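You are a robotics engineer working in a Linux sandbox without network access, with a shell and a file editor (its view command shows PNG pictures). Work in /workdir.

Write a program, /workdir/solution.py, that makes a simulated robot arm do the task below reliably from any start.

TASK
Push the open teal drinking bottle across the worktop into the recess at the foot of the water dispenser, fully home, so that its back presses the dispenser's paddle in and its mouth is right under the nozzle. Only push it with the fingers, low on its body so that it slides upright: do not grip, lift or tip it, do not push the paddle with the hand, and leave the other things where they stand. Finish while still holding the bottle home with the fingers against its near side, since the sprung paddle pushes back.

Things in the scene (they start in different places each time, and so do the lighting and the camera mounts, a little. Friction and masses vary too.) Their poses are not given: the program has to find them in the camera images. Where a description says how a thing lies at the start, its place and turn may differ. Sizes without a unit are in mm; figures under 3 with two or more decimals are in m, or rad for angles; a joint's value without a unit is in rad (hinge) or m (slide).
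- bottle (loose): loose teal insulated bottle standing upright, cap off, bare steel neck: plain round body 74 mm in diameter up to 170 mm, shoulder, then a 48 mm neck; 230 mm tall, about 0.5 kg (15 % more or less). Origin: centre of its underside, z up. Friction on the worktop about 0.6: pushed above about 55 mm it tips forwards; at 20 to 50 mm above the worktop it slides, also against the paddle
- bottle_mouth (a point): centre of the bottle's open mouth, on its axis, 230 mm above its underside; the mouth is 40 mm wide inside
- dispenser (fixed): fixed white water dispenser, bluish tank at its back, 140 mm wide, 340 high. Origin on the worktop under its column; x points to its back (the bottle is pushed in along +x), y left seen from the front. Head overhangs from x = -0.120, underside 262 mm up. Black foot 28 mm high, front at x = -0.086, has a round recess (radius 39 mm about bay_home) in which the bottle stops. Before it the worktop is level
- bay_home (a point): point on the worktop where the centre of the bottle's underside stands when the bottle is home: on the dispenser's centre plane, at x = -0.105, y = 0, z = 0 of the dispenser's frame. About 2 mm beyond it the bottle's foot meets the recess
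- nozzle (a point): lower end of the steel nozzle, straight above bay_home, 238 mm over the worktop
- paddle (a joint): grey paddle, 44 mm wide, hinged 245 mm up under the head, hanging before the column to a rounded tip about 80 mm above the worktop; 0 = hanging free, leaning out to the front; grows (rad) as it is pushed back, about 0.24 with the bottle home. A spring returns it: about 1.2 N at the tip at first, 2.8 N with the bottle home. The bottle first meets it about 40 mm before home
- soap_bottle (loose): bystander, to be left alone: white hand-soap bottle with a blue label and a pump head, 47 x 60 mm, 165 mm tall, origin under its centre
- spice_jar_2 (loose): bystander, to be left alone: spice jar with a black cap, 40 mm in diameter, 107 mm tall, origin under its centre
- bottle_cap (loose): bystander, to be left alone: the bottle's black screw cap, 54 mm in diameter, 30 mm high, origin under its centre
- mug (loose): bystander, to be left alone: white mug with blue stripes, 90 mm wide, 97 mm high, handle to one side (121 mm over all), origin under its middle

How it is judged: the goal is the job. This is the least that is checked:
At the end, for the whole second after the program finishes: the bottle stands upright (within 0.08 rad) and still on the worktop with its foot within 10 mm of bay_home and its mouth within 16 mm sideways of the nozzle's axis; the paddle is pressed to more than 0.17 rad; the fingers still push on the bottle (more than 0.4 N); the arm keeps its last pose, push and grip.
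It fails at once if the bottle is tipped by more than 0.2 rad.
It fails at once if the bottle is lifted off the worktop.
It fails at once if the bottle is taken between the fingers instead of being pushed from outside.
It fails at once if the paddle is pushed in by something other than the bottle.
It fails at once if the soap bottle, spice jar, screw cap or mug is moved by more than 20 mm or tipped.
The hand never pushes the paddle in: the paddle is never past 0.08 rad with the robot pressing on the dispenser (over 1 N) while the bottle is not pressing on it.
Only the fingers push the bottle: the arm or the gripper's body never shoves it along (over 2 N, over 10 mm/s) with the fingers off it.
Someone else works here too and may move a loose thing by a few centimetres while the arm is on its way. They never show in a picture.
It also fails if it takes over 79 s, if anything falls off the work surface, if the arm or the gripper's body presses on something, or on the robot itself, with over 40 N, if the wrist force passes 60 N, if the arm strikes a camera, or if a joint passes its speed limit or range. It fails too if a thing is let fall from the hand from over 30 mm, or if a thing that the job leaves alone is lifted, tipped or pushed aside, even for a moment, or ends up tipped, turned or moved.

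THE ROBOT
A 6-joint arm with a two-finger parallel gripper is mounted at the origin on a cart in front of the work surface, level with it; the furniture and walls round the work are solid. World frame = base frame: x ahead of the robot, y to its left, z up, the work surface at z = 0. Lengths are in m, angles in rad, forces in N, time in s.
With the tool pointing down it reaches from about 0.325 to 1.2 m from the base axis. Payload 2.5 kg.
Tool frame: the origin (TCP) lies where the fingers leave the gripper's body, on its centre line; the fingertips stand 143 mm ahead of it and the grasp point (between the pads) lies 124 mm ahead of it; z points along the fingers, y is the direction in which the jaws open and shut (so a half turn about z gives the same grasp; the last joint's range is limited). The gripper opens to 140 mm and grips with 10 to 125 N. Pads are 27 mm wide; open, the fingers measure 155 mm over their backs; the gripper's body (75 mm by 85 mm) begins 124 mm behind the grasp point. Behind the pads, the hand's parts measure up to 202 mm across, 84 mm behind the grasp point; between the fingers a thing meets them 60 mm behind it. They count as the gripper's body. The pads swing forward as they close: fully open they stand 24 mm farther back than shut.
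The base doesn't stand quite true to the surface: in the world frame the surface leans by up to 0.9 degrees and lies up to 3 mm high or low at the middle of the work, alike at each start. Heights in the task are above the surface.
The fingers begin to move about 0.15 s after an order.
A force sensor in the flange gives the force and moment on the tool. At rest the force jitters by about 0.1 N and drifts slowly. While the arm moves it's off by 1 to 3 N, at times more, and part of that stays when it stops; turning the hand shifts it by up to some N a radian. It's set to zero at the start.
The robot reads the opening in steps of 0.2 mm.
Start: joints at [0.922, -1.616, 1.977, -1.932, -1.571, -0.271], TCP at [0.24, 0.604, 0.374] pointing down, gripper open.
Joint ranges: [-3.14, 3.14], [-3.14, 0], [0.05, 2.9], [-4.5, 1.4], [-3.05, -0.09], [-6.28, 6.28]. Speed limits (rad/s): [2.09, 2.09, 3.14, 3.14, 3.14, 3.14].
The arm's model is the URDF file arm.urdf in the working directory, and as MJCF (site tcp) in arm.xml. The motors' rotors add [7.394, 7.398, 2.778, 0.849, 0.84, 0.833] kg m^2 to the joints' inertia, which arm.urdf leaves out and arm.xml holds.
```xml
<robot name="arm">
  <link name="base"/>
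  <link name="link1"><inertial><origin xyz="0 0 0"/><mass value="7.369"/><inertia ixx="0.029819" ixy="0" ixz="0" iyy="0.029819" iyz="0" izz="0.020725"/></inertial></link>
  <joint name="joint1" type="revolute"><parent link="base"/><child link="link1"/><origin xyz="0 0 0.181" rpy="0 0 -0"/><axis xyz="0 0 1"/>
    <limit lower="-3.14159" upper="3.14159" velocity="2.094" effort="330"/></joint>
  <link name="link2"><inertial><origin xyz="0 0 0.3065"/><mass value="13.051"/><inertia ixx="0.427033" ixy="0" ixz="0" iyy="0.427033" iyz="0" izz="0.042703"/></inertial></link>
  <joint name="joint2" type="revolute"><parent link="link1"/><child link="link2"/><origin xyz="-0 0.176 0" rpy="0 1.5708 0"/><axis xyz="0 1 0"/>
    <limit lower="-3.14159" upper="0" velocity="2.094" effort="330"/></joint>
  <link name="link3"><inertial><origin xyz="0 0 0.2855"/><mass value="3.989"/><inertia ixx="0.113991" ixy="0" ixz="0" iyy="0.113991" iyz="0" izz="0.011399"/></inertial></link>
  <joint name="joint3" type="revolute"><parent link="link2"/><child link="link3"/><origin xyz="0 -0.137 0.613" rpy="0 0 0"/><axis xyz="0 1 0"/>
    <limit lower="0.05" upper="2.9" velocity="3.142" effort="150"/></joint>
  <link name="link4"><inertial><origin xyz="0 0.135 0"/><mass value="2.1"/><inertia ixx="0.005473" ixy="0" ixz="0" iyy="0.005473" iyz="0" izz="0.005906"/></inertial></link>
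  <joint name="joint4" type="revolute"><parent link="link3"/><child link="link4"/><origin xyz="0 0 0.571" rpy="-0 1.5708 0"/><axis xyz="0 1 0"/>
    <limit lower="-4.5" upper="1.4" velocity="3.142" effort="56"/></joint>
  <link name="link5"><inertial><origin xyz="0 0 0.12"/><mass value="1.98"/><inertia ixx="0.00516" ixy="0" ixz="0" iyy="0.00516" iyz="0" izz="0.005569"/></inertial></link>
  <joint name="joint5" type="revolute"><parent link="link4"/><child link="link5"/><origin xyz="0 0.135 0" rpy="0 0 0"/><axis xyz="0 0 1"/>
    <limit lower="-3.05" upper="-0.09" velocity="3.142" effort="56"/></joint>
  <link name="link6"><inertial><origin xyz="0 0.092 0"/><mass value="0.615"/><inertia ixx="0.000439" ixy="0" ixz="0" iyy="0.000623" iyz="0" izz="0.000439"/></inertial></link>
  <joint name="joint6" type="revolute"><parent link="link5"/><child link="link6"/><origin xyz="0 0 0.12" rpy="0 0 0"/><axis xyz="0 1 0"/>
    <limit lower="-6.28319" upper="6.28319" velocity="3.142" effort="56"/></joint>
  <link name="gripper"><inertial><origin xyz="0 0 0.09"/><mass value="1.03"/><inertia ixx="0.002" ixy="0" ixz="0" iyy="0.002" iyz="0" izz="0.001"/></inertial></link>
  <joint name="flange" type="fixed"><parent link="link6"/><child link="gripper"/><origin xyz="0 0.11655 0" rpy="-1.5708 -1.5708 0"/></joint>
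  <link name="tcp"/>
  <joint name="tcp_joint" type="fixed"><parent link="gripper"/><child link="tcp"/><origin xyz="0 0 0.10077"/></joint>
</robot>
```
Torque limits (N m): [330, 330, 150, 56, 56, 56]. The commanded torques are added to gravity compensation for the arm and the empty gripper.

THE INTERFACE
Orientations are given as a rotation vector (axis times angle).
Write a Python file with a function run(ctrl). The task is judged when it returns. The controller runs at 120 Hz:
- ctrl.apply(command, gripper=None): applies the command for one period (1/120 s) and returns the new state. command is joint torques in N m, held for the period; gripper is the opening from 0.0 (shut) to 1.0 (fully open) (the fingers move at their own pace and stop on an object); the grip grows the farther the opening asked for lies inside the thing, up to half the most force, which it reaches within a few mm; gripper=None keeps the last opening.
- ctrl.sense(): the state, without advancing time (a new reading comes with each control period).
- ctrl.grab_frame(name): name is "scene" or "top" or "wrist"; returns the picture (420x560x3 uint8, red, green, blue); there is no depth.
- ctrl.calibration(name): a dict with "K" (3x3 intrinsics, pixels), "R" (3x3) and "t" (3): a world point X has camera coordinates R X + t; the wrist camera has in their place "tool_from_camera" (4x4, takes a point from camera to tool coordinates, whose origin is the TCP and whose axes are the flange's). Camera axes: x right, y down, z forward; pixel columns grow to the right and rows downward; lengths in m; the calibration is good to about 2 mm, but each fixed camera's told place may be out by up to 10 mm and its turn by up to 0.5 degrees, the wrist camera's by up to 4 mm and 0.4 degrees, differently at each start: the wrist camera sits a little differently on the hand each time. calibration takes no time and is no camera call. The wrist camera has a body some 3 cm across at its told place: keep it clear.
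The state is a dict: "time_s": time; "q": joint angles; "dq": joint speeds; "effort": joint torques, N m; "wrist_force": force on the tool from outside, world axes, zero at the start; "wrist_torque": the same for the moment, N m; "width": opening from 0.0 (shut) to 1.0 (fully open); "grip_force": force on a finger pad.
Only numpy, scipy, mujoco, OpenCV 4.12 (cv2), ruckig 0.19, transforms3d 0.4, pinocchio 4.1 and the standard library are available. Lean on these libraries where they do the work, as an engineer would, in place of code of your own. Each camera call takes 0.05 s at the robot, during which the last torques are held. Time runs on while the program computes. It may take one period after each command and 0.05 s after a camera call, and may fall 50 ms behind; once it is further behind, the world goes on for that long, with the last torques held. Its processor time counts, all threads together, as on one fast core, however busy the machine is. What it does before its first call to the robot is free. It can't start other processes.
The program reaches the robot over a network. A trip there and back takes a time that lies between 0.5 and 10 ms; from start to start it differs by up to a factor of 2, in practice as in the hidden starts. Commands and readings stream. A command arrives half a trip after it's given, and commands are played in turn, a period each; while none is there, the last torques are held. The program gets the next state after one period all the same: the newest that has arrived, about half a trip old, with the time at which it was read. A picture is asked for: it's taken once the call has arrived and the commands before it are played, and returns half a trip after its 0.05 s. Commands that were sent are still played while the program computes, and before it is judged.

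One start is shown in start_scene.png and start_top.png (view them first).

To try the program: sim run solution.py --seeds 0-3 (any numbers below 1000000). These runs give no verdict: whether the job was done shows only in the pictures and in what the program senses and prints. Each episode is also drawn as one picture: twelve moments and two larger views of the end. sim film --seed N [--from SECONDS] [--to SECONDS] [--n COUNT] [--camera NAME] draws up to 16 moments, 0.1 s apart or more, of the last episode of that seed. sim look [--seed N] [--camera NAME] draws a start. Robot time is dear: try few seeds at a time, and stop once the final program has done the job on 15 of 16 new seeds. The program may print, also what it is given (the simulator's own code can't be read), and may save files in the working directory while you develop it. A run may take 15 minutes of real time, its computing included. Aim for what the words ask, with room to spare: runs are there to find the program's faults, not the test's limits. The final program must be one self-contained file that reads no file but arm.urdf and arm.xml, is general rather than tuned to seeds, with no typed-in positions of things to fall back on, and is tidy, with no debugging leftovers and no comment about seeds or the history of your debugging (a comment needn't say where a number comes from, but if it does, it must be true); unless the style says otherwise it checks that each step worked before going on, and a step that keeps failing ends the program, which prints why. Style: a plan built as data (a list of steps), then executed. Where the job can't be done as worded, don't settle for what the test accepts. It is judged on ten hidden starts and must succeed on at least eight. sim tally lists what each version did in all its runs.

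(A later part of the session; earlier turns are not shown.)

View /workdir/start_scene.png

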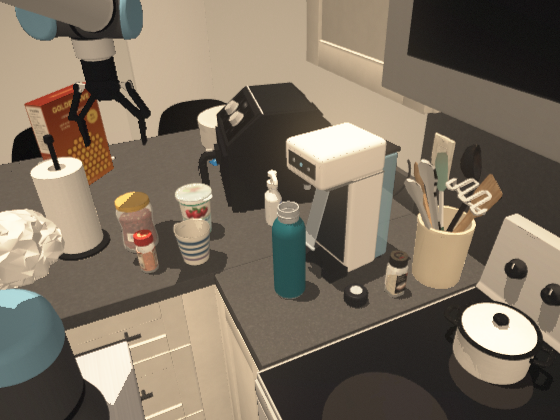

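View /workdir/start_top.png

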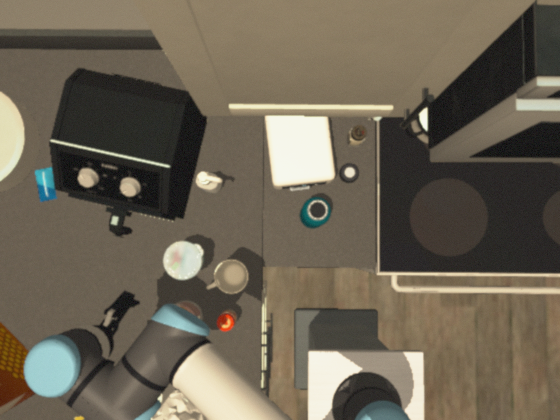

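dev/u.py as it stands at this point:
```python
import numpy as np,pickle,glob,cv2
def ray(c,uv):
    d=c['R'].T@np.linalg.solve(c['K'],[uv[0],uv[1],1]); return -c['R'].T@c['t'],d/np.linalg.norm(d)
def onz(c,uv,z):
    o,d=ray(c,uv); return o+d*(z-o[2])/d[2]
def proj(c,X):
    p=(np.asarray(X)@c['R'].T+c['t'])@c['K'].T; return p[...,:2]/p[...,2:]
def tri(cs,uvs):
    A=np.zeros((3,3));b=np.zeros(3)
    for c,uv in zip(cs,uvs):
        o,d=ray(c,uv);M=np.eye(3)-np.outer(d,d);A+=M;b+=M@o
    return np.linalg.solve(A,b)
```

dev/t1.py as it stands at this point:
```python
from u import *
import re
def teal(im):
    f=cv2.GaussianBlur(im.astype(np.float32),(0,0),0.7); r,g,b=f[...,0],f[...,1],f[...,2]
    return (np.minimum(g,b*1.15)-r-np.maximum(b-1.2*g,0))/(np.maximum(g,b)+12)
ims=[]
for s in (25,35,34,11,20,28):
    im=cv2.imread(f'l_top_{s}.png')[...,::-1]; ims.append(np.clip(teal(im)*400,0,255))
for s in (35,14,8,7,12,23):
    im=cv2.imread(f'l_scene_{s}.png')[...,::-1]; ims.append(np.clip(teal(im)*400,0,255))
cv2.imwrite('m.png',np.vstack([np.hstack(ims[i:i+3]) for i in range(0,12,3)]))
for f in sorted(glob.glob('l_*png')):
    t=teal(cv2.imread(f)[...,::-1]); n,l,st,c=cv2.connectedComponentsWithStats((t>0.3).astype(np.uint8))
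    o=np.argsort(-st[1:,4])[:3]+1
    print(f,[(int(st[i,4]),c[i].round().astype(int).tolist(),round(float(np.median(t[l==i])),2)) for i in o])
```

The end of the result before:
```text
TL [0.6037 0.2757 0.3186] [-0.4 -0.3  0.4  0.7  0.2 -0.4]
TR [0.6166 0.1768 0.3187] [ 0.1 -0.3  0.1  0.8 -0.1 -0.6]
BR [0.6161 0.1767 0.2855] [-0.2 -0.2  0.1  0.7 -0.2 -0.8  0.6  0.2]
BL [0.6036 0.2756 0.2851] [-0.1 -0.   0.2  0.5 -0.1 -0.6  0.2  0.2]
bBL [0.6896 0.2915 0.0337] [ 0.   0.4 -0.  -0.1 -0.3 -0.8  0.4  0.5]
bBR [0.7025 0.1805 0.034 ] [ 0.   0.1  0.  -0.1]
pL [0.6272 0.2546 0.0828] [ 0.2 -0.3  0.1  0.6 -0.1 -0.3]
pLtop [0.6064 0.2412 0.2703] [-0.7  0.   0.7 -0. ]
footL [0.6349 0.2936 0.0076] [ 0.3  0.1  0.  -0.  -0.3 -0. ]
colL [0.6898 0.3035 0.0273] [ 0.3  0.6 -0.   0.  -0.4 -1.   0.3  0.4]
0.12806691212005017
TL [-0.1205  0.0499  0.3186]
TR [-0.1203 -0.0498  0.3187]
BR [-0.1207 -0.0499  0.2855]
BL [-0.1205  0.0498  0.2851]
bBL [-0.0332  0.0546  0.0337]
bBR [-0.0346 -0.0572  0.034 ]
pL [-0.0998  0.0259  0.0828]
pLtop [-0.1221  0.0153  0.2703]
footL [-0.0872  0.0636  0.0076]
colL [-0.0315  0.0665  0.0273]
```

```bash
cd /workdir/dev; cat > t3.py <<'E'
from u import *
np.set_printoptions(precision=3,suppress=True,linewidth=200)
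F,L=pickle.load(open(sorted(glob.glob('d1_*'))[0],'rb'))
S,T=F[0],F[1]
g=lambda im,k:(255*(cv2.resize(im[...,::-1],None,fx=k,fy=k,interpolation=cv2.INTER_CUBIC)/255)**.6).astype(np.uint8)
a=g(S['im'][:210,180:560],3); b=g(F[4]['im'][40:340,20:560],2)
c=g(F[4]['im'][225:325,250:340],7)
out=np.zeros((1240,1780,3),np.uint8); out[:630,:1140]=a; out[635:1235,:1080]=b; out[:700,1145:1775]=c
cv2.imwrite('m.png',out)
E
python t3.py
```

View /workdir/dev/m.png

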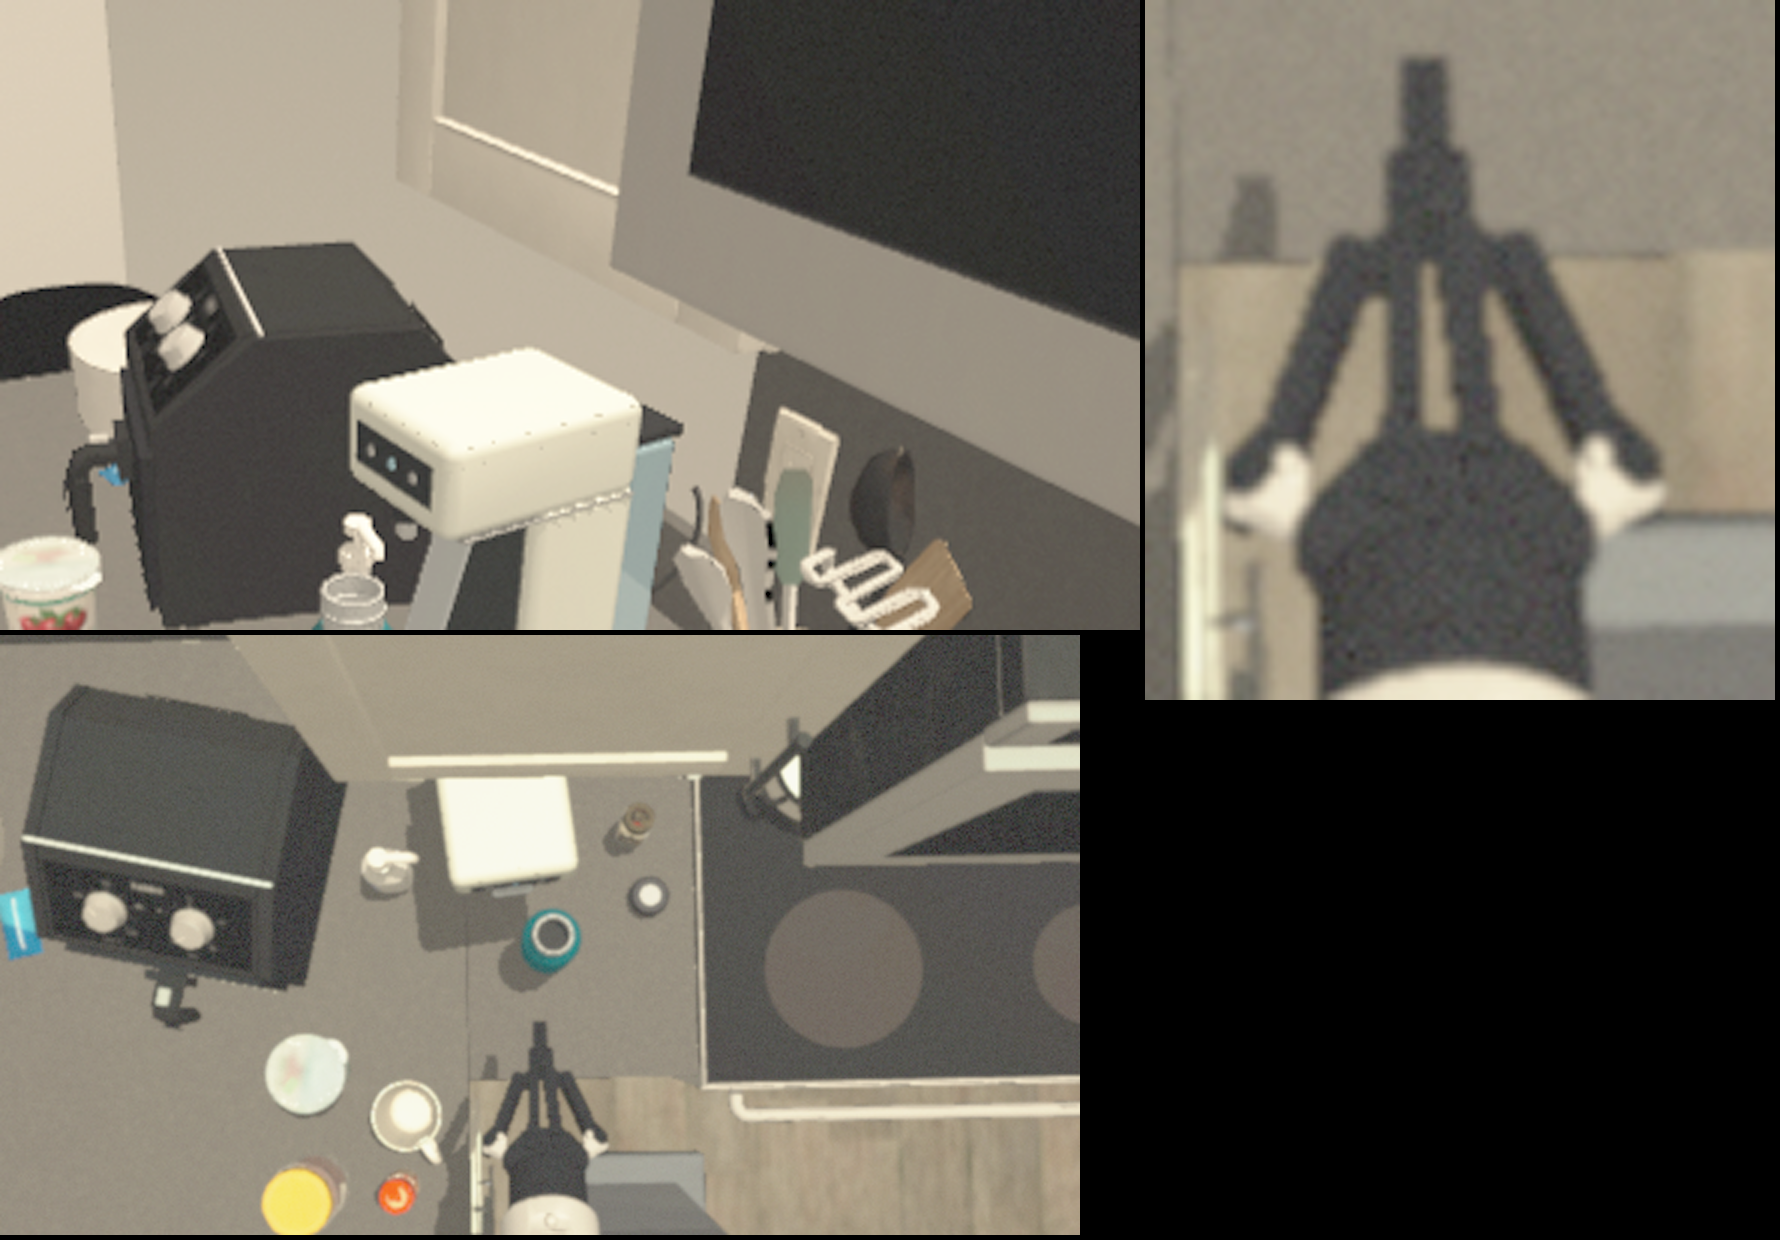

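```bash
cd /workdir/dev; cat > t3.py <<'E'
from u import *
np.set_printoptions(precision=3,suppress=True,linewidth=200)
F,L=pickle.load(open(sorted(glob.glob('d1_*'))[0],'rb'))
S,T=F[0]['cal'],F[4]['cal']
s=lambda x,y:(180+x/3,y/3); t=lambda x,y:(20+x/2,40+(y-635)/2)
for n,a,b in [('micro',s(611,266),t(805,865)),('handle',s(437,119),t(390,763)),('fry top front',s(263,335),t(272,885)),('fry top back',s(410,303),t(293,730)),('fry bottom',s(160,620),t(303,986))]:
    X=tri([S,T],[a,b]);print(n,X,proj(S,X)-a)
print(onz(T,t(345,783),0),onz(T,t(600,777),.46),onz(S,s(398,180),.46), onz(T,t(600,1078),0),onz(T,t(705,1000),0))
E
python t3.py
```

```text
micro [ 0.594 -0.031  0.52 ] [-5.399  1.122]
handle [0.695 0.342 0.515] [-3.291  0.531]
fry top front [0.613 0.497 0.31 ] [-2.871  0.167]
fry top back [0.764 0.474 0.329] [ 2.766 -0.427]
fry bottom [0.511 0.522 0.022] [-1.854  0.07 ]
[0.788 0.467 0.   ] [0.684 0.151 0.46 ] [0.699 0.395 0.46 ] [0.372 0.121 0.   ] [ 0.477 -0.027  0.   ]
```

```bash
cd /workdir; cat > solution.py <<'E'
"""Push the teal bottle into the water dispenser's recess and hold it there.

The fixed cameras give the rough layout, the wrist camera the exact places of the
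dispenser and the bottle. The shut fingers, leaning so that only their tips touch,
push in short strokes with a look after each, and the last millimetres go by force.
PLAN, at the end of the file, lists the steps.

A hand pose is (x, y, z, yaw, tilt): the place of the fingertips' front edge, the
heading in which it pushes, and how far the hand leans back from upright.
"""
from collections import namedtuple
from pathlib import Path

import cv2
import mujoco
import numpy as np
from scipy.interpolate import CubicSpline
from scipy.optimize import least_squares
from scipy.spatial.transform import Rotation

cv2.setNumThreads(1)

# Robot
DT = 1 / 120
JOINT_SPEED = 0.5 * np.array([2.09, 2.09, 3.14, 3.14, 3.14, 3.14])
SERVO_RATE, SERVO_DAMPING, SERVO_INTEGRAL = 20.0, 0.85, 4.0
TIP = np.array([0.0135, 0.0, 0.143])    # front edge of the shut fingertips, tool frame
TIP_HALF_WIDTH = 0.0072
HAND_SPHERES = np.array(                # x, y, z, radius in the tool frame
    [(0, 0, z, r) for z, r in [(0.135, 0.015), (0.112, 0.016), (0.09, 0.02), (0.0, 0.04),
                               (-0.04, 0.043), (-0.08, 0.043), (-0.12, 0.048), (-0.17, 0.05)]]
    + [(0, side * y, z, 0.02) for side in (-1, 1)
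       for y, z in [(0.018, 0.066), (0.032, 0.034), (0.047, 0.0)]]
    + [(0.065, 0.024, -0.081, 0.022)])

# Bottle and dispenser; the dispenser's parts are boxes (low, high) in its own frame
BOTTLE_RADIUS, BOTTLE_BODY = 0.037, 0.165
HOME_X, HEAD_X, HEAD_HALF_WIDTH, HEAD_TOP = -0.105, -0.120, 0.07, 0.34
HEAD = ((HEAD_X, -0.07, 0.262), (0.06, 0.07, HEAD_TOP))
COLUMN = ((-0.035, -0.07, 0.0), (0.14, 0.07, HEAD_TOP))
FOOT = ((-0.086, -0.07, 0.0), (0.0, 0.07, 0.028))
PADDLE = ((-0.108, -0.026, 0.075), (-0.035, 0.026, 0.262))
PADDLE_REACH = 0.040                    # the bottle meets the paddle this far before home
DISPENSER_EDGES = [                     # seen from the front, the brighter side is on the left
    ((-0.1205, 0.046, 0.3190), (-0.1205, -0.046, 0.3190)),      # black panel on the head
    ((-0.1205, -0.05, 0.3160), (-0.1205, -0.05, 0.2880)),
    ((-0.1205, -0.046, 0.2850), (-0.1205, 0.046, 0.2850)),
    ((-0.1205, 0.05, 0.2880), (-0.1205, 0.05, 0.3160)),
    ((-0.034, -0.056, 0.115), (-0.034, -0.056, 0.040)),         # black plate on the column
    ((-0.034, -0.052, 0.034), (-0.034, 0.052, 0.034)),
    ((-0.034, 0.056, 0.040), (-0.034, 0.056, 0.115)),
    ((-0.072, 0.022, 0.180), (-0.098, 0.022, 0.095)),           # sides of the paddle
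    ((-0.098, -0.022, 0.095), (-0.072, -0.022, 0.180))]
FINGERTIP_EDGES = [                     # the same, for the wrist camera's view of the tips
    ((0.0135, -0.005, 0.143), (0.0135, 0.005, 0.143)),
    ((0.012, TIP_HALF_WIDTH, 0.143), (0.002, TIP_HALF_WIDTH, 0.143)),
    ((0.0135, -TIP_HALF_WIDTH, 0.115), (0.0135, -TIP_HALF_WIDTH, 0.138))]

# The built-in surroundings, world frame: keep-out boxes and the worktop's front edge
FURNITURE = [((0.67, -0.1, 0.45), (1.1, 0.45, 1.5)),            # wall cabinet
             ((0.58, -0.9, 0.49), (1.1, -0.01, 1.5)),           # microwave
             ((0.49, 0.485, 0.0), (0.85, 0.85, 0.34))]          # air fryer
WORKTOP_EDGE_X = 0.375

# Pushing
PUSH_HEIGHT = 0.036
HOVER_HEIGHT, TRAVEL_HEIGHT = 0.26, 0.37
DESCENT_GAP, TURN_GAP = 0.018, 0.005    # between fingers and bottle
TILT_FAR, TILT_HOME = np.radians(15), np.radians(23)
STROKE, BAY_STROKE = 0.016, 0.008
GATE_X = HOME_X - PADDLE_REACH - 0.016  # the bottle is on the centre line from here on
MIN_CLEARANCE, GOOD_CLEARANCE = 0.004, 0.035
SEAT_FORCE = 11.0
TIME_LIMIT = 75.0


class StepFailed(Exception):
    """A step did not have the effect it should."""


def require(condition, why):
    if not condition:
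        raise StepFailed(why)


# ---------------------------------------------------------------- geometry

def heading(yaw):
    return np.stack([np.cos(yaw), np.sin(yaw)], -1)


def bearing(vector):
    return np.arctan2(vector[..., 1], vector[..., 0])


def length(vector):
    return np.linalg.norm(vector, axis=-1)


def with_height(xy, z):
    shape = np.broadcast_shapes(np.shape(xy)[:-1], np.shape(z))
    return np.concatenate([np.broadcast_to(xy, shape + (2,)),
                           np.broadcast_to(z, shape)[..., None]], -1)


def points_along(edges, count):
    """Evenly spaced points on line segments, and the same a little farther along."""
    start, end = np.moveaxis(np.array(edges, float), 1, 0)
    points = np.linspace(start, end, count, axis=1)
    return points.reshape(-1, 3), (points + 0.01 * (end - start)[:, None]).reshape(-1, 3)


def box_distance(points, box):
    low, high = np.array(box)[:, :points.shape[-1]]
    outside = np.maximum(low - points, points - high)
    return length(np.maximum(outside, 0)) + np.minimum(outside.max(-1), 0)


class Frame(namedtuple("Frame", "rotation origin")):
    """A rigid frame, given in its parent's coordinates."""

    def to_parent(self, points):
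        return np.asarray(points) @ self.rotation.T + self.origin

    def to_local(self, points):
        return (np.asarray(points) - self.origin) @ self.rotation

    def child(self, other):
        return Frame(self.rotation @ other.rotation, self.to_parent(other.origin))

    def nudged(self, twist):
        return self.child(Frame(cv2.Rodrigues(np.array(twist[3:], float))[0], np.array(twist[:3])))

    @property
    def yaw(self):
        return bearing(self.rotation[:, 0])

    def floor(self, xy):
        """Height of the frame's z = 0 plane at xy."""
        normal = self.rotation[:, 2]
        return self.origin[2] - (xy - self.origin[:2]) @ normal[:2] / normal[2]


def level_frame(xy, yaw):
    return Frame(Rotation.from_euler("z", yaw).as_matrix(), np.r_[xy, 0.0])


def tool_frame(pose):
    """The tool frame for a hand pose, or a stack of frames for a stack of poses."""
    ahead, tilt = heading(pose[..., 3]), pose[..., 4]
    x = with_height(ahead * np.cos(tilt)[..., None], np.sin(tilt))
    z = with_height(ahead * np.sin(tilt)[..., None], -np.cos(tilt))
    rotation = np.stack([x, np.cross(z, x), z], -1)
    return Frame(rotation, pose[..., :3] - rotation @ TIP)


# ---------------------------------------------------------------- vision

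class View(namedtuple("View", "image K carrier mount")):
    """A picture, taken by a camera at `mount` on `carrier` (the tool, or the world)."""

    @property
    def camera(self):
        return self.carrier.child(self.mount)

    def project(self, points):
        pixels = self.camera.to_local(points) @ self.K.T
        return pixels[..., :2] / np.maximum(pixels[..., 2:], 1e-3)

    def on_plane(self, pixel, z):
        ray = self.camera.rotation @ np.linalg.solve(self.K, [*pixel, 1.0])
        return (self.camera.origin + ray * (z - self.camera.origin[2]) / ray[2])[:2]


def brightness(image):
    return cv2.cvtColor(image, cv2.COLOR_RGB2GRAY).astype(np.float32)


def teal_excess(image):
    red, green, blue = cv2.split(cv2.GaussianBlur(image.astype(np.float32), (0, 0), 0.7))
    return np.minimum(green, 1.15 * blue) - red - np.maximum(blue - 1.2 * green, 0)


def teal_share(image):
    return np.clip(teal_excess(image) / (image[..., 1] + np.float32(12)), 0, 0.4)


def sample(channel, pixels):
    """Bilinear values at the pixels; NaN outside the picture."""
    grid = pixels.reshape(len(pixels), -1, 2).astype(np.float32)
    values = cv2.remap(channel, grid, None, cv2.INTER_LINEAR,
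                       borderMode=cv2.BORDER_CONSTANT, borderValue=np.nan)
    return values.reshape(pixels.shape[:-1])


def left_normals(pixels, pixels_ahead):
    tangent = pixels_ahead - pixels
    return tangent[..., ::-1] * [1, -1] / np.maximum(length(tangent), 1e-9)[..., None]


class EdgeMatch:
    """The strongest rise in `channel` within `reach` pixels across each model point."""

    def __init__(self, channel, pixels, pixels_ahead, reach, contrast):
        self.normal = left_normals(pixels, pixels_ahead)
        across = np.arange(-reach - 1.5, reach + 1.6, 0.5)
        line = pixels[:, None] + across[:, None] * self.normal[:, None]
        tangent = (self.normal[:, ::-1] * [1, -1])[:, None]
        profile = sum(sample(channel, line + k * tangent) for k in (-1, 0, 1)) / 3
        rise = np.nan_to_num(profile[:, 4:] - profile[:, :-4])
        peak = 1 + rise[:, 1:-1].argmax(1)
        before, top, after = (rise[np.arange(len(peak)), peak + k] for k in (-1, 0, 1))
        shift = 0.25 * (after - before) / np.maximum(2 * top - before - after, 1e-6)
        self.found = (top > contrast) & (top >= before) & (top >= after)
        self.target = pixels + np.where(self.found, across[peak + 2] + shift, 0)[:, None] * self.normal

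    def error(self, pixels):
        return ((pixels - self.target) * self.normal).sum(-1) * self.found

    def residual(self, pixels, scale):
        """Errors under a Cauchy loss, so that hidden edges do not pull."""
        error = self.error(pixels) / scale
        return np.sign(error) * np.sqrt(np.log1p(error ** 2))

    def agreeing(self, pixels):
        return self.found & (np.abs(self.error(pixels)) < 1.0)


def square_grid(half_size, spacing):
    ticks = np.arange(-half_size, half_size + spacing / 2, spacing)
    return np.stack(np.meshgrid(ticks, ticks, indexing="ij"), -1)


def bottle_outline(view, foot, up, radius=BOTTLE_RADIUS):
    """Points down the body's right side, round its foot and up its left side."""
    heights = np.r_[np.linspace(BOTTLE_BODY, 0.012, 16), np.full(14, 0.001),
                    np.linspace(0.012, BOTTLE_BODY, 16)]
    sweep = np.r_[np.ones(16), np.linspace(0.8, -0.8, 14), -np.ones(16)]
    eye = view.camera.origin - foot
    eye = (eye - (eye[..., 2] / up[2])[..., None] * up)[..., :2]
    half_angle = np.arccos(np.minimum(radius / length(eye), 0.99))
    angle = bearing(eye)[..., None] + half_angle[..., None] * sweep
    points = foot[..., None, :] + heights[:, None] * up + with_height(radius * heading(angle), 0.0)
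    on_foot = (np.abs(sweep) < 1)[:, None]
    along = np.where(on_foot, with_height(heading(angle - np.pi / 2), 0.0), -sweep[:, None] * up)
    return points, points + 1e-3 * along


def find_bottle(view, surface, guess, span):
    """The centre of the bottle's foot within `span` of the guess, and how far it leans."""
    up = surface.rotation[:, 2]
    places = guess + square_grid(span, span / 12).reshape(-1, 2)
    feet = with_height(places, surface.floor(places))
    share = teal_share(view.image)
    inner, outer = (sample(share, view.project(bottle_outline(view, feet, up, r)[0][:, ::2]))
                    for r in (BOTTLE_RADIUS - 0.005, BOTTLE_RADIUS + 0.005))
    start = places[np.nan_to_num(inner - outer).sum(1).argmax()]

    def outline(p):
        foot = np.r_[p[:2], surface.floor(p[:2])]
        return [view.project(x) for x in bottle_outline(view, foot, up + np.r_[p[2:], 0])]

    outside, fit = -teal_excess(view.image), np.r_[start, 0, 0]
    for reach in (14, 4):
        match = EdgeMatch(outside, *outline(fit), reach, contrast=4)
        fit = least_squares(lambda p: np.r_[match.residual(outline(p)[0], reach / 4), p[2:] / 0.02],
                            fit, x_scale=[1, 1, 10, 10], method="lm", max_nfev=30, ftol=1e-3).x
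    agreeing = match.agreeing(outline(fit)[0])
    require(agreeing.sum() >= 20 and min(agreeing[:23].sum(), agreeing[23:].sum()) >= 5,
            "the bottle's outline is not to be seen")
    return fit[:2], length(fit[2:])


def spot_bottle(view):
    """Rough place of the bottle: the most strongly teal patch in a side view."""
    share = teal_share(view.image)
    count, labels, _, centres = cv2.connectedComponentsWithStats((share > 0.22).astype(np.uint8))
    require(count > 1, "nothing teal in the scene picture")
    weight = np.bincount(labels.ravel(), np.maximum(share - 0.27, 0).ravel())
    guess = view.on_plane(centres[1 + weight[1:].argmax()], 0.095)
    return find_bottle(view, level_frame((0, 0), 0), guess, 0.04)[0]


def spot_dispenser(view, near):
    """Rough frame of the dispenser, from the front of its white head seen from above."""
    cell = 0.003
    places = near + square_grid(0.36, cell)
    plan = np.nan_to_num(sample(brightness(view.image), view.project(with_height(places, HEAD_TOP))))
    offsets = square_grid(36 * cell, cell)
    best = (-np.inf, None)
    for yaw in np.radians(np.arange(-35, 36, 2.5)):
        back, side = offsets @ heading(yaw), np.abs(offsets @ heading(yaw + np.pi / 2))
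        inside = (back > 0) & (back < 0.06) & (side < HEAD_HALF_WIDTH)
        around = (back > -0.015) & (back < 0.06) & (side < HEAD_HALF_WIDTH + 0.015) & ~inside
        score = cv2.filter2D(plan, -1, (inside / inside.sum() - around / around.sum()).astype(np.float32))
        score[places[..., 0] < WORKTOP_EDGE_X] = 0
        peak = np.unravel_index(score.argmax(), score.shape)
        if score[peak] > best[0]:
            best = (score[peak], level_frame(places[peak] - HEAD_X * heading(yaw), yaw))
    require(best[0] > 40, "no dispenser head in the top picture")
    return best[1]


def measure_dispenser(views, rough):
    """Fit the dispenser's frame and the wrist camera's true mount to wrist pictures."""
    model, tips = points_along(DISPENSER_EDGES, 12), points_along(FINGERTIP_EDGES, 6)
    channels = [brightness(view.image) for view in views]

    shifts = with_height(square_grid(0.033, 0.003).reshape(-1, 2), 0.0)
    best = (-np.inf, None)
    for turn in np.radians([-4, -2, 0, 2, 4]):
        frame = rough.nudged([0, 0, 0, 0, 0, turn])
        points, ahead = (frame.to_parent(x[::2]) for x in model)
        score = 0
        for view, channel in zip(views, channels):
            step = 4 * left_normals(view.project(points), view.project(ahead))
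            pixels = view.project(points + shifts[:, None])
            rise = np.nan_to_num(sample(channel, pixels + step) - sample(channel, pixels - step))
            score = score + np.clip(rise, -40, 40).sum(1)
        if score.max() > best[0]:
            best = (score.max(), Frame(frame.rotation, frame.origin + shifts[score.argmax()]))
    start = best[1]

    def pixels(p, which):
        frame, mount = start.nudged(p[:6]), views[0].mount.nudged(p[6:])
        return [view._replace(mount=mount).project(np.vstack([frame.to_parent(model[which]),
                                                              view.carrier.to_parent(tips[which])]))
                for view in views]

    spread = np.r_[0.02, 0.02, 0.003, 0.008, 0.008, 0.05, [0.002] * 3, [0.003] * 3]
    fit = np.zeros(12)
    for reach in (10, 6, 3, 2):
        matches = [EdgeMatch(*args, reach, contrast=8)
                   for args in zip(channels, pixels(fit, 0), pixels(fit, 1))]

        def residual(p):
            return np.concatenate([0.5 * match.residual(px, reach / 3)
                                   for match, px in zip(matches, pixels(p, 0))] + [p / spread])

        fit = least_squares(residual, fit, x_scale=spread, method="lm", max_nfev=100, ftol=1e-3).x

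    agreeing = np.mean([match.agreeing(px) for match, px in zip(matches, pixels(fit, 0))], 0)
    panel, lower, fingertips = np.split(agreeing, [4 * 12, len(model[0])])
    require(panel.mean() > 0.6 and lower.mean() > 0.25, "the dispenser's edges do not fit the pictures")
    require(fingertips.mean() > 0.3, "the fingertips are not to be seen")
    return start.nudged(fit[:6]), views[0].mount.nudged(fit[6:])


def spot_bystanders(view, dispenser, bottle, robot):
    """Upright cylinders (x, y, radius, height) round the bright things on the worktop."""
    grey = cv2.GaussianBlur(brightness(view.image), (0, 0), 1.0)
    worktop = cv2.medianBlur(grey.astype(np.uint8), 91).astype(np.float32)
    mask = (grey > 1.25 * worktop + 18).astype(np.uint8)

    def blank(points):
        cv2.fillConvexPoly(mask, cv2.convexHull(view.project(points).round().astype(np.int32)), 0)

    ring = heading(np.linspace(0, 2 * np.pi, 16))
    blank(dispenser.to_parent([(x, y, HEAD_TOP) for x in (-0.15, 0.15) for y in (-0.08, 0.08)]))
    blank(with_height(bottle + 0.05 * ring, 0.2))
    for pair in zip(robot[:-1], robot[1:]):
        blank(np.vstack([with_height(joint[:2] + 0.085 * ring, joint[2]) for joint in pair]))

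    cylinders = []
    mask = cv2.morphologyEx(mask, cv2.MORPH_OPEN, np.ones((2, 2), np.uint8))
    for contour in cv2.findContours(mask, cv2.RETR_EXTERNAL, cv2.CHAIN_APPROX_SIMPLE)[0]:
        pixel, pixel_radius = cv2.minEnclosingCircle(contour)
        centre = view.on_plane(pixel, 0.08)
        radius = length(view.on_plane(np.add(pixel, (pixel_radius, 0)), 0.08) - centre)
        slender = min(cv2.minAreaRect(contour)[1]) < max(4, 0.5 * pixel_radius)
        if slender or radius > 0.11 or length(centre - bottle) > 0.4:
            continue
        if radius < 0.02:       # the cap's white middle, or a glimpse of the spice jar
            is_disc = cv2.contourArea(contour) > 0.65 * np.pi * pixel_radius ** 2
            cylinders.append((*view.on_plane(pixel, 0.03), 0.03, 0.03 if is_disc else 0.11))
        elif radius < 0.044:    # soap bottle
            cylinders.append((*centre, max(radius, 0.033), 0.165))
        else:                   # mug, tub or jar
            cylinders.append((*centre, radius, 0.125))
    return np.reshape(cylinders, (-1, 4))


# ---------------------------------------------------------------- route planning

Route = namedtuple("Route", "entry_yaw waypoints clearance")


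class Layout:
    """Where things stand, and how much room they leave the hand and the bottle."""

    def __init__(self, dispenser, bystanders):
        self.dispenser, self.bystanders = dispenser, bystanders
        self.home = self.on_centre_line(HOME_X)

    def on_centre_line(self, x):
        return self.dispenser.to_parent([x, 0, 0])[:2]

    def local(self, xy):
        return self.dispenser.to_local(with_height(xy, self.dispenser.floor(xy)))[..., :2]

    def push_pose(self, bottle, yaw, gap=0.0, height=PUSH_HEIGHT):
        """Hand poses behind a bottle. The hand leans more near home, to clear the head."""
        tip = bottle - (BOTTLE_RADIUS + gap) * heading(yaw)
        tilt = np.interp(length(bottle - self.home), [0.03, 0.10], [TILT_HOME, TILT_FAR])
        return np.stack(np.broadcast_arrays(tip[..., 0], tip[..., 1],
                                            self.dispenser.floor(tip) + height, yaw, tilt), -1)

    def hand_clearance(self, poses):
        """Least room round the hand and wrist, the arm's room for folding included."""
        tool = tool_frame(poses)
        hand = tool.origin[:, None] + HAND_SPHERES[:, :3] @ tool.rotation.transpose(0, 2, 1)
        wrist = tool.origin - 0.2173 * tool.rotation[..., 2]
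        swing = bearing(wrist) - np.arcsin(np.minimum(0.174 / length(wrist[:, :2]), 1))
        sideways = with_height(heading(swing + np.pi / 2), 0.0)
        outwards = np.cross(tool.rotation[..., 2], sideways)
        joint5 = wrist - 0.12 * outwards / length(outwards)[:, None]
        links = [wrist, (wrist + joint5) / 2] + [joint5 - d * sideways for d in (0, 0.07, 0.14)]
        centres = np.concatenate([hand, np.stack(links, 1)], 1)
        radii = np.r_[HAND_SPHERES[:, 3], [0.06] * len(links)]

        local = self.dispenser.to_local(centres)
        room = [box_distance(local, box) for box in (HEAD, COLUMN, FOOT, PADDLE)]
        room += [box_distance(centres, box) for box in FURNITURE]
        for x, y, radius, height in self.bystanders:
            beside, above = length(centres[..., :2] - (x, y)) - radius, centres[..., 2] - height
            room.append(np.hypot(np.maximum(beside, 0), np.maximum(above, 0)))
        fold = length(joint5 - 0.174 * sideways - (0, 0, 0.181)) - 0.16
        return min((np.min(room, 0) - radii).min(), fold.min())

    def bottle_clearance(self, places):
        room = [box_distance(self.local(places), box) + 0.015 for box in (FOOT, PADDLE)]
        room.append(places[:, 0] - WORKTOP_EDGE_X + 0.015)
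        room += [length(places - (x, y)) - radius for x, y, radius, _ in self.bystanders]
        return np.min(room, 0) - BOTTLE_RADIUS

    def route_clearance(self, bottle, entry_yaw, waypoints):
        """Least room while turning round the bottle and pushing it along the waypoints."""
        poses, places, here, yaw = [], [], bottle, entry_yaw
        for there in waypoints:
            leg_yaw = bearing(there - here)
            leg = np.linspace(here, there, 2 + int(length(there - here) / 0.015))
            turn = np.linspace(yaw, leg_yaw, 2 + int(abs(leg_yaw - yaw) / 0.2))
            poses += [self.push_pose(here, turn, TURN_GAP), self.push_pose(leg, leg_yaw)]
            places.append(leg)
            here, yaw = there, leg_yaw
        poses.append(self.push_pose(here, np.linspace(yaw, self.dispenser.yaw, 8), TURN_GAP))
        poses = np.vstack(poses)

        # A bottle that starts close to something is only asked not to get closer.
        room = self.bottle_clearance(np.vstack(places))
        bottle_room = room.min() + max(0.0, 2 * MIN_CLEARANCE - room[0])
        return min(self.hand_clearance(poses), bottle_room)

    def entry_clearance(self, start, bottle, yaw):
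        """Least room on the way from `start` to above the bottle's side, and down."""
        above = self.push_pose(bottle, yaw, DESCENT_GAP, TRAVEL_HEIGHT)
        down = self.push_pose(bottle, yaw, DESCENT_GAP, np.linspace(TRAVEL_HEIGHT, PUSH_HEIGHT, 14))
        return self.hand_clearance(np.vstack([np.linspace(start, above, 8), down]))

    def candidate_routes(self, bottle):
        """(effort, waypoints) of routes onto the centre line, direct or by one corner."""
        gates = [self.on_centre_line(GATE_X - back) for back in (0.0, 0.015, 0.035, 0.06, 0.09)]
        corners = (bottle + gates[0]) / 2 + square_grid(0.1, 0.02).reshape(-1, 2)
        routes = [[gate] for gate in gates]
        routes += [[corner, gate] for gate in gates[:3] for corner in corners
                   if min(length(corner - bottle), length(corner - gate)) > 0.025]
        rated = []
        for waypoints in routes:
            legs = np.diff([bottle, *waypoints, self.home], axis=0)
            yaws = bearing(legs)
            if np.abs(yaws).max() < 2.5:
                effort = (length(legs).sum() + 0.02 * len(legs)
                          + 0.02 * np.abs(np.diff(yaws)).sum() + 0.04 * np.abs(yaws).max())
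                rated.append((effort, waypoints))
        return sorted(rated, key=lambda route: route[0])

    def plan_route(self, bottle, entries, keep_alive):
        """The best trade of effort against room; `entries` maps entry headings to their room."""
        best, best_cost = None, np.inf
        for effort, waypoints in self.candidate_routes(bottle):
            if effort >= best_cost:
                break
            first_yaw = bearing(waypoints[0] - bottle)
            yaw = min(entries, key=lambda y: 0.02 * abs(y - first_yaw) + self.crowding(entries[y]))
            room = min(entries[yaw], self.route_clearance(bottle, yaw, waypoints))
            if effort + self.crowding(room) < best_cost:
                best, best_cost = Route(yaw, waypoints, room), effort + self.crowding(room)
            keep_alive()
        require(best is not None and best.clearance >= MIN_CLEARANCE,
                "no route for the bottle leaves the hand enough room")
        return best

    @staticmethod
    def crowding(room):
        return 200 * max(0.0, GOOD_CLEARANCE - room) ** 2 + (room < MIN_CLEARANCE)


# ---------------------------------------------------------------- arm control

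class Arm:
    """Computed-torque servo with smooth hand moves, and the cameras."""

    def __init__(self, ctrl, model):
        self.ctrl, self.model, self.data = ctrl, model, mujoco.MjData(model)
        self.state = ctrl.sense()
        self.q = np.array(self.state["q"])
        self.load = np.zeros(6)         # integral part of the torque
        self.force = np.zeros(3)        # smoothed wrist force
        self.opening = None
        tool = self.forward(self.q)
        self.pose = np.r_[tool.to_parent(TIP), tool.yaw, 0.0]
        told = np.array(ctrl.calibration("wrist")["tool_from_camera"])
        self.told_mount = self.mount = Frame(told[:3, :3], told[:3, 3])

    def forward(self, q):
        self.data.qpos[:] = q
        mujoco.mj_kinematics(self.model, self.data)
        mujoco.mj_comPos(self.model, self.data)
        return Frame(self.data.site_xmat[0].reshape(3, 3).copy(), self.data.site_xpos[0].copy())

    def inverse(self, pose, q):
        goal, jacobian = tool_frame(pose), np.zeros((6, 6))
        for _ in range(20):
            tool = self.forward(q)
            error = np.r_[goal.origin - tool.origin,
                          Rotation.from_matrix(goal.rotation @ tool.rotation.T).as_rotvec()]
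            if length(error) < 1e-7:
                break
            mujoco.mj_jacSite(self.model, self.data, jacobian[:3], jacobian[3:], 0)
            q = q + np.clip(np.linalg.solve(jacobian, error), -0.3, 0.3)
        low, high = self.model.jnt_range.T
        require(length(error) < 1e-5 and np.all((q > low + 0.01) & (q < high - 0.01)),
                "a pose is out of the arm's reach")
        return q

    def skeleton(self):
        """The joints' places from the base to the fingertips."""
        tip = self.forward(self.state["q"]).to_parent(TIP)
        return np.vstack([self.data.xpos[1:], tip])

    def send(self, torque):
        self.state = self.ctrl.apply(torque, self.opening)
        self.force += 0.25 * (self.state["wrist_force"] - self.force)

    def servo(self, q, dq=0.0, ddq=0.0, springy=False):
        """One control period. A springy arm gives way to further load."""
        self.forward(q)
        mujoco.mj_makeM(self.model, self.data)
        pull = SERVO_RATE ** 2 * (self.q - self.state["q"])
        damping = 2 * SERVO_DAMPING * SERVO_RATE * (dq - self.state["dq"])
        torque, spring = np.zeros(6), np.zeros(6)
        mujoco.mj_mulM(self.model, self.data, torque, ddq + pull + damping)
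        mujoco.mj_mulM(self.model, self.data, spring, pull)
        if not springy:
            self.load += SERVO_INTEGRAL * DT * spring
        self.q = q
        self.send(torque + self.load)

    def hold(self, seconds=DT, springy=False):
        for _ in range(round(seconds / DT)):
            self.servo(self.q, springy=springy)

    def coast(self):
        """Leave a steady torque on the joints while the program looks or thinks."""
        self.send(self.load)

    def move(self, poses, speed, guard=np.inf):
        """Move smoothly through the poses; stop if the force changes by more than `guard`."""
        poses = np.vstack([self.pose, poses])
        legs = np.diff(poses, axis=0)
        travel = np.r_[0, np.cumsum(length(legs[:, :3]) + 0.12 * length(legs[:, 3:]) + 1e-6)]
        knots = np.linspace(0, 1, 4 + int(travel[-1] / 0.02))
        path = np.stack([np.interp(knots * travel[-1], travel, column) for column in poses.T], 1)
        joints = [self.q]
        for pose in path[1:]:
            joints.append(self.inverse(pose, joints[-1]))
        spline = CubicSpline(knots, joints)
        duration = max(0.3 + travel[-1] / speed, 1.875 * (np.abs(spline(knots, 1)) / JOINT_SPEED).max())

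        start_force, phase, rate, blocked = self.force.copy(), 0.0, 1 / duration, False
        while phase < 1 and rate > 0.05 / duration:
            blocked = blocked or length(self.force - start_force) > guard
            rate *= 0.8 if blocked else 1.0
            phase = min(1.0, phase + rate * DT)
            s = phase ** 3 * (10 - 15 * phase + 6 * phase ** 2)
            ds = 30 * (phase * (1 - phase)) ** 2 * rate
            dds = 60 * phase * (1 - phase) * (1 - 2 * phase) * rate ** 2
            self.servo(spline(s), spline(s, 1) * ds, spline(s, 2) * ds ** 2 + spline(s, 1) * dds)
        self.pose = np.array([np.interp(s, knots, column) for column in path.T])
        require(not blocked, "the hand met something unexpected")

    def press(self, yaw, zero, force, limit):
        """Creep along `yaw` until the force settles at `force`; return the force reached."""
        direction, start, settled = heading(yaw), self.pose[:2].copy(), 0.0
        for _ in range(round(5.0 / DT)):
            felt = (zero - self.force)[:2] @ direction
            settled = settled + DT if abs(force - felt) < 1.0 else 0.0
            if settled > 0.4 or (self.pose[:2] - start) @ direction > limit:
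                break
            self.pose[:2] += np.clip(0.0015 * (force - felt), -0.006, 0.006) * DT * direction
            q = self.inverse(self.pose, self.q)
            self.servo(q, (q - self.q) / DT, springy=True)
        self.hold(0.15, springy=True)
        return felt

    def look(self, name, settle=0.12):
        self.hold(settle)
        self.coast()
        tool = self.forward(self.state["q"])
        image, calibration = self.ctrl.grab_frame(name), self.ctrl.calibration(name)
        self.state = self.ctrl.sense()
        K = np.array(calibration["K"])
        if name == "wrist":
            return View(image, K, tool, self.mount)
        rotation = np.array(calibration["R"]).T
        return View(image, K, level_frame((0, 0), 0), Frame(rotation, -rotation @ calibration["t"]))


# ---------------------------------------------------------------- the job

class Job:
    """What has been found out so far, and the steps of the plan."""

    def __init__(self, arm):
        self.arm = arm
        self.bottle = self.rough_dispenser = self.layout = self.route = self.free_force = None
        self.overviews = []

    def take_overview(self):
        self.overviews.append((self.arm.look("top"), self.arm.skeleton()))

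    def see_bottle(self, span=0.05):
        """Update the bottle's place from the wrist camera; return how far off it was."""
        require(self.arm.state["time_s"] < TIME_LIMIT, "out of time")
        expected = self.bottle
        self.bottle, lean = find_bottle(self.arm.look("wrist"), self.layout.dispenser, expected, span)
        self.arm.hold(0.03)
        require(lean < 0.06, f"the bottle leans by {lean:.2f} rad")
        return length(self.bottle - expected)

    def survey(self):
        self.bottle = spot_bottle(self.arm.look("scene"))
        self.take_overview()
        self.rough_dispenser = spot_dispenser(self.overviews[-1][0], self.bottle)

    def rise_and_shut(self):
        arm = self.arm
        arm.opening = 0.0
        arm.move(np.r_[arm.pose[0] + 0.03, arm.pose[1], TRAVEL_HEIGHT, arm.pose[3:]], 0.15)
        arm.hold(0.2)
        require(arm.state["width"] < 0.02, "the fingers did not shut")

    def measure(self):
        """Fix the dispenser from two wrist pictures, and map the bystanders round it."""
        arm, rough, views = self.arm, self.rough_dispenser, []
        x, y, _ = rough.to_parent([HEAD_X, 0, 0])
        right = max(y - 0.06, 0.13)
        arm.mount = arm.told_mount
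        for side, yaw in ((right + 0.13, -0.15), (right, 0.0)):
            arm.move(np.array([x - 0.135, side, 0.34, yaw, np.radians(32)]), 0.3)
            views.append(arm.look("wrist", settle=0.25))
        self.take_overview()
        dispenser, arm.mount = measure_dispenser(views, rough)
        arm.hold(0.1)
        arm.coast()
        bystanders = np.vstack([spot_bystanders(view, rough, self.bottle, robot)
                                for view, robot in self.overviews])
        bystanders[:, :2] += (dispenser.to_parent([HEAD_X, 0, 0]) - (x, y, 0))[:2]
        self.layout = Layout(dispenser, bystanders)
        arm.hold(0.1)

    def get_behind_bottle(self):
        """Choose a route from a close look, and come down beside the bottle, watching it."""
        arm, layout = self.arm, self.layout
        if arm.pose[2] < HOVER_HEIGHT + 0.02:
            arm.move(np.r_[arm.pose[:2], TRAVEL_HEIGHT, arm.pose[3:]], 0.2)
        arm.move(layout.push_pose(self.bottle, 0.0, 0.035, TRAVEL_HEIGHT), 0.25)
        self.see_bottle(span=0.08)
        entries = {yaw: layout.entry_clearance(arm.pose, self.bottle, yaw)
                   for yaw in np.linspace(-1.5, 1.5, 13)}
        self.route = layout.plan_route(self.bottle, entries, arm.hold)
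        yaw, planned = self.route.entry_yaw, self.bottle
        arm.move(layout.push_pose(self.bottle, yaw, DESCENT_GAP, TRAVEL_HEIGHT), 0.25)
        for height in (HOVER_HEIGHT, 0.18, 0.10, PUSH_HEIGHT):
            arm.move(layout.push_pose(self.bottle, yaw, DESCENT_GAP, height), 0.15, guard=12)
            self.see_bottle()
            require(length(self.bottle - planned) < 0.008, "the bottle has been moved")

    def turn_to(self, yaw):
        """Swing the fingers round the bottle, clear of it, to push along `yaw`."""
        arm, layout = self.arm, self.layout
        turn = yaw - arm.pose[3]
        gap = (self.bottle - arm.pose[:2]) @ heading(arm.pose[3]) - BOTTLE_RADIUS
        if gap < TURN_GAP:
            arm.move(arm.pose - np.r_[(TURN_GAP - gap) * heading(arm.pose[3]), 0, 0, 0], 0.05)
        yaws = arm.pose[3] + np.linspace(0, turn, 2 + int(abs(turn) / 0.1))
        arm.move(layout.push_pose(self.bottle, yaws[1:], TURN_GAP), 0.1, guard=12 + 8 * abs(turn))
        self.see_bottle()

    def stroke(self, yaw, distance, speed):
        """Push the bottle `distance` along `yaw`; return by how much it missed."""
        goal = self.bottle + distance * heading(yaw)
        self.arm.move(self.layout.push_pose(goal, yaw), speed, guard=14)
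        self.bottle = goal
        return self.see_bottle()

    def is_lined_up(self, yaw):
        offset = self.bottle - self.arm.pose[:2]
        return (abs(yaw - self.arm.pose[3]) < 0.2
                and abs(offset @ heading(self.arm.pose[3] + np.pi / 2)) < 0.004)

    def push_to_centre_line(self):
        arm = self.arm
        if self.route is None:
            self.see_bottle()
            self.route = self.layout.plan_route(self.bottle, {arm.pose[3]: np.inf}, arm.hold)
        waypoints, self.route = self.route.waypoints, None
        for waypoint in waypoints:
            yaw = bearing(waypoint - self.bottle)
            while (left := (waypoint - self.bottle) @ heading(yaw)) > 0.002:
                if left > 0.012:
                    yaw = bearing(waypoint - self.bottle)
                if not self.is_lined_up(yaw):
                    self.turn_to(yaw)
                miss = self.stroke(yaw, left / np.ceil(left / STROKE), 0.04)
                require(miss < 0.012, "the bottle did not follow the fingers")
        require(abs(self.layout.local(self.bottle)[1]) < 0.007, "the bottle is off the centre line")

    def push_into_bay(self):
        """Steer along the centre line, against the paddle, to just short of home."""
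        layout = self.layout
        if layout.local(self.bottle)[0] < HOME_X - PADDLE_REACH:
            self.turn_to(layout.dispenser.yaw)
            self.arm.hold(0.15)
            self.free_force = self.arm.force.copy()
        while True:
            x, y = layout.local(self.bottle)
            left = HOME_X - 0.005 - x
            if left < 0.002:
                break
            yaw = layout.dispenser.yaw - np.clip(y / 0.025, -0.25, 0.25)
            if x < HOME_X - PADDLE_REACH and not self.is_lined_up(yaw):
                self.turn_to(yaw)
            miss = self.stroke(yaw, min(left, STROKE if x < GATE_X - 0.01 else BAY_STROKE), 0.03)
            require(miss < 0.006, "the bottle did not follow the fingers")
        require(abs(y) < 0.004, f"the bottle is {1000 * y:.0f} mm off the centre line")

    def seat(self):
        """Press the bottle against the recess and confirm that it is home."""
        arm = self.arm
        force = arm.press(self.layout.dispenser.yaw, self.free_force, SEAT_FORCE, limit=0.02)
        require(force > SEAT_FORCE - 2, "the bottle did not come up against the recess")
        self.bottle, lean = find_bottle(arm.look("wrist", settle=0), self.layout.dispenser, self.bottle, 0.02)
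        arm.hold(0.4, springy=True)
        x, y = self.layout.local(self.bottle) - (HOME_X, 0)
        summary = (f"{1000 * x:+.1f} mm along and {1000 * y:+.1f} mm across from home, "
                   f"leaning {lean:.3f} rad, held with {force:.1f} N")
        require(np.hypot(x, y) < 0.006 and lean < 0.04, f"the bottle stopped {summary}")
        print(f"Bottle seated {summary}")


Step = namedtuple("Step", "name action tries")

PLAN = [
    Step("find the bottle and the dispenser", Job.survey, 3),
    Step("rise and shut the fingers", Job.rise_and_shut, 2),
    Step("measure the dispenser", Job.measure, 2),
    Step("get behind the bottle", Job.get_behind_bottle, 3),
    Step("push the bottle onto the centre line", Job.push_to_centre_line, 3),
    Step("push the bottle into the bay", Job.push_into_bay, 3),
    Step("seat the bottle and hold it", Job.seat, 2),
]


def attempt(step, job):
    for number in range(1, step.tries + 1):
        try:
            step.action(job)
            return True
        except StepFailed as why:
            print(f"'{step.name}' failed (try {number} of {step.tries}): {why}")
            job.arm.hold(0.2)
    return False


def run(ctrl):
    model = mujoco.MjModel.from_xml_path(str(Path(__file__).with_name("arm.xml")))
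    job = Job(Arm(ctrl, model))
    for step in PLAN:
        if not attempt(step, job):
            print(f"Stopping: could not {step.name}.")
            return
E
cat > dev/t4.py <<'E'
import sys,time; sys.path.insert(0,'/workdir')
from solution import *
import pickle,glob
np.set_printoptions(precision=4,suppress=True,linewidth=200)
F,L=pickle.load(open(sorted(glob.glob('d1_*'))[0],'rb'))
def V(f,mount=None):
    c=f['cal']; cam=Frame(c['R'].T,-c['R'].T@c['t'])
    if f['name']!='wrist': return View(f['im'],c['K'],level_frame((0,0),0),cam)
    T=c['tool_from_camera']; m=Frame(T[:3,:3],T[:3,3]); R=cam.rotation@m.rotation.T
    return View(f['im'],c['K'],Frame(R,cam.origin-R@m.origin),mount or m)
if __name__=='__main__':
  t=time.time(); b=spot_bottle(V(F[0])); print(b,time.time()-t)
  t=time.time(); r=spot_dispenser(V(F[1]),b); print(r.origin,r.yaw,time.time()-t)
  for ids in [(3,6),(3,7),(6,7),(3,6,7,8)]:
    t=time.time(); d,m=measure_dispenser([V(F[i]) for i in ids],r); print(d.to_parent([HOME_X,0,0]),d.yaw,d.rotation[:,2],m.origin-V(F[3]).mount.origin,cv2.Rodrigues(V(F[3]).mount.rotation.T@m.rotation)[0].T,time.time()-t)
  for i in (2,3,6,7,8,9,10,11,14):
    t=time.time()
    try: print(i,find_bottle(V(F[i],m),d,b,.05),time.time()-t)
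    except StepFailed as e: print(i,e)
  ims=[]; tot=0
  for s in list(range(1,40)):
    v=V(F[1])._replace(image=cv2.imread(f'l_top_{s}.png')[...,::-1].copy())
    sh=teal_share(v.image); sh[:,:200]=0; sh[290:]=0; yy,xx=np.nonzero(sh>sh.max()*.6); bb=v.on_plane((xx.mean(),yy.mean()),.16)
    r=spot_dispenser(v,bb)
    mod=mujoco.MjModel.from_xml_path('../arm.xml'); da=mujoco.MjData(mod); da.qpos[:]=F[1]['q']; mujoco.mj_kinematics(mod,da)
    cy=spot_bystanders(v,r,bb,np.vstack([da.xpos[1:],da.site_xpos[0]-[0,0,.14]]))
    im=v.image[...,::-1].copy()
    cv2.polylines(im,[v.project(r.to_parent([(0,.07,.34),(-.12,.07,.34),(-.12,-.07,.34),(0,-.07,.34)])).round().astype(np.int32)],False,(0,0,255))
    for x,y,ra,h in cy: cv2.polylines(im,[v.project(with_height(np.array([x,y])+ra*heading(np.linspace(0,6.3,20)),min(h,.08))).round().astype(np.int32)],True,{.03:(0,255,0),.11:(0,255,255),.165:(0,0,255),.125:(255,0,255)}[h])
    lay=Layout(r,cy); t=time.time(); st=lay.push_pose(bb,0.,.035,TRAVEL_HEIGHT); n=[0]
    try:
        en={y:lay.entry_clearance(st,bb,y) for y in np.linspace(-1.5,1.5,13)}
        ro=lay.plan_route(bb,en,lambda:n.__setitem__(0,n[0]+1)); P=np.array([bb,*ro.waypoints,lay.home])
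        print(s,bb,lay.home,round(r.yaw,2),'entry',ro.entry_yaw,bearing(np.diff(P,axis=0)).round(2),round(ro.clearance,3),n,round(time.time()-t,2))
        cv2.polylines(im,[v.project(with_height(P,.1)).round().astype(np.int32)],False,(255,255,0))
    except StepFailed as e: print(s,bb,lay.home,e,en)
    ims.append(im[90:350,130:410])
  ims.append(ims[0]*0)
  cv2.imwrite('m.png',np.vstack([np.hstack(ims[i:i+8]) for i in range(0,40,8)]))
E
cd dev; python t4.py
```

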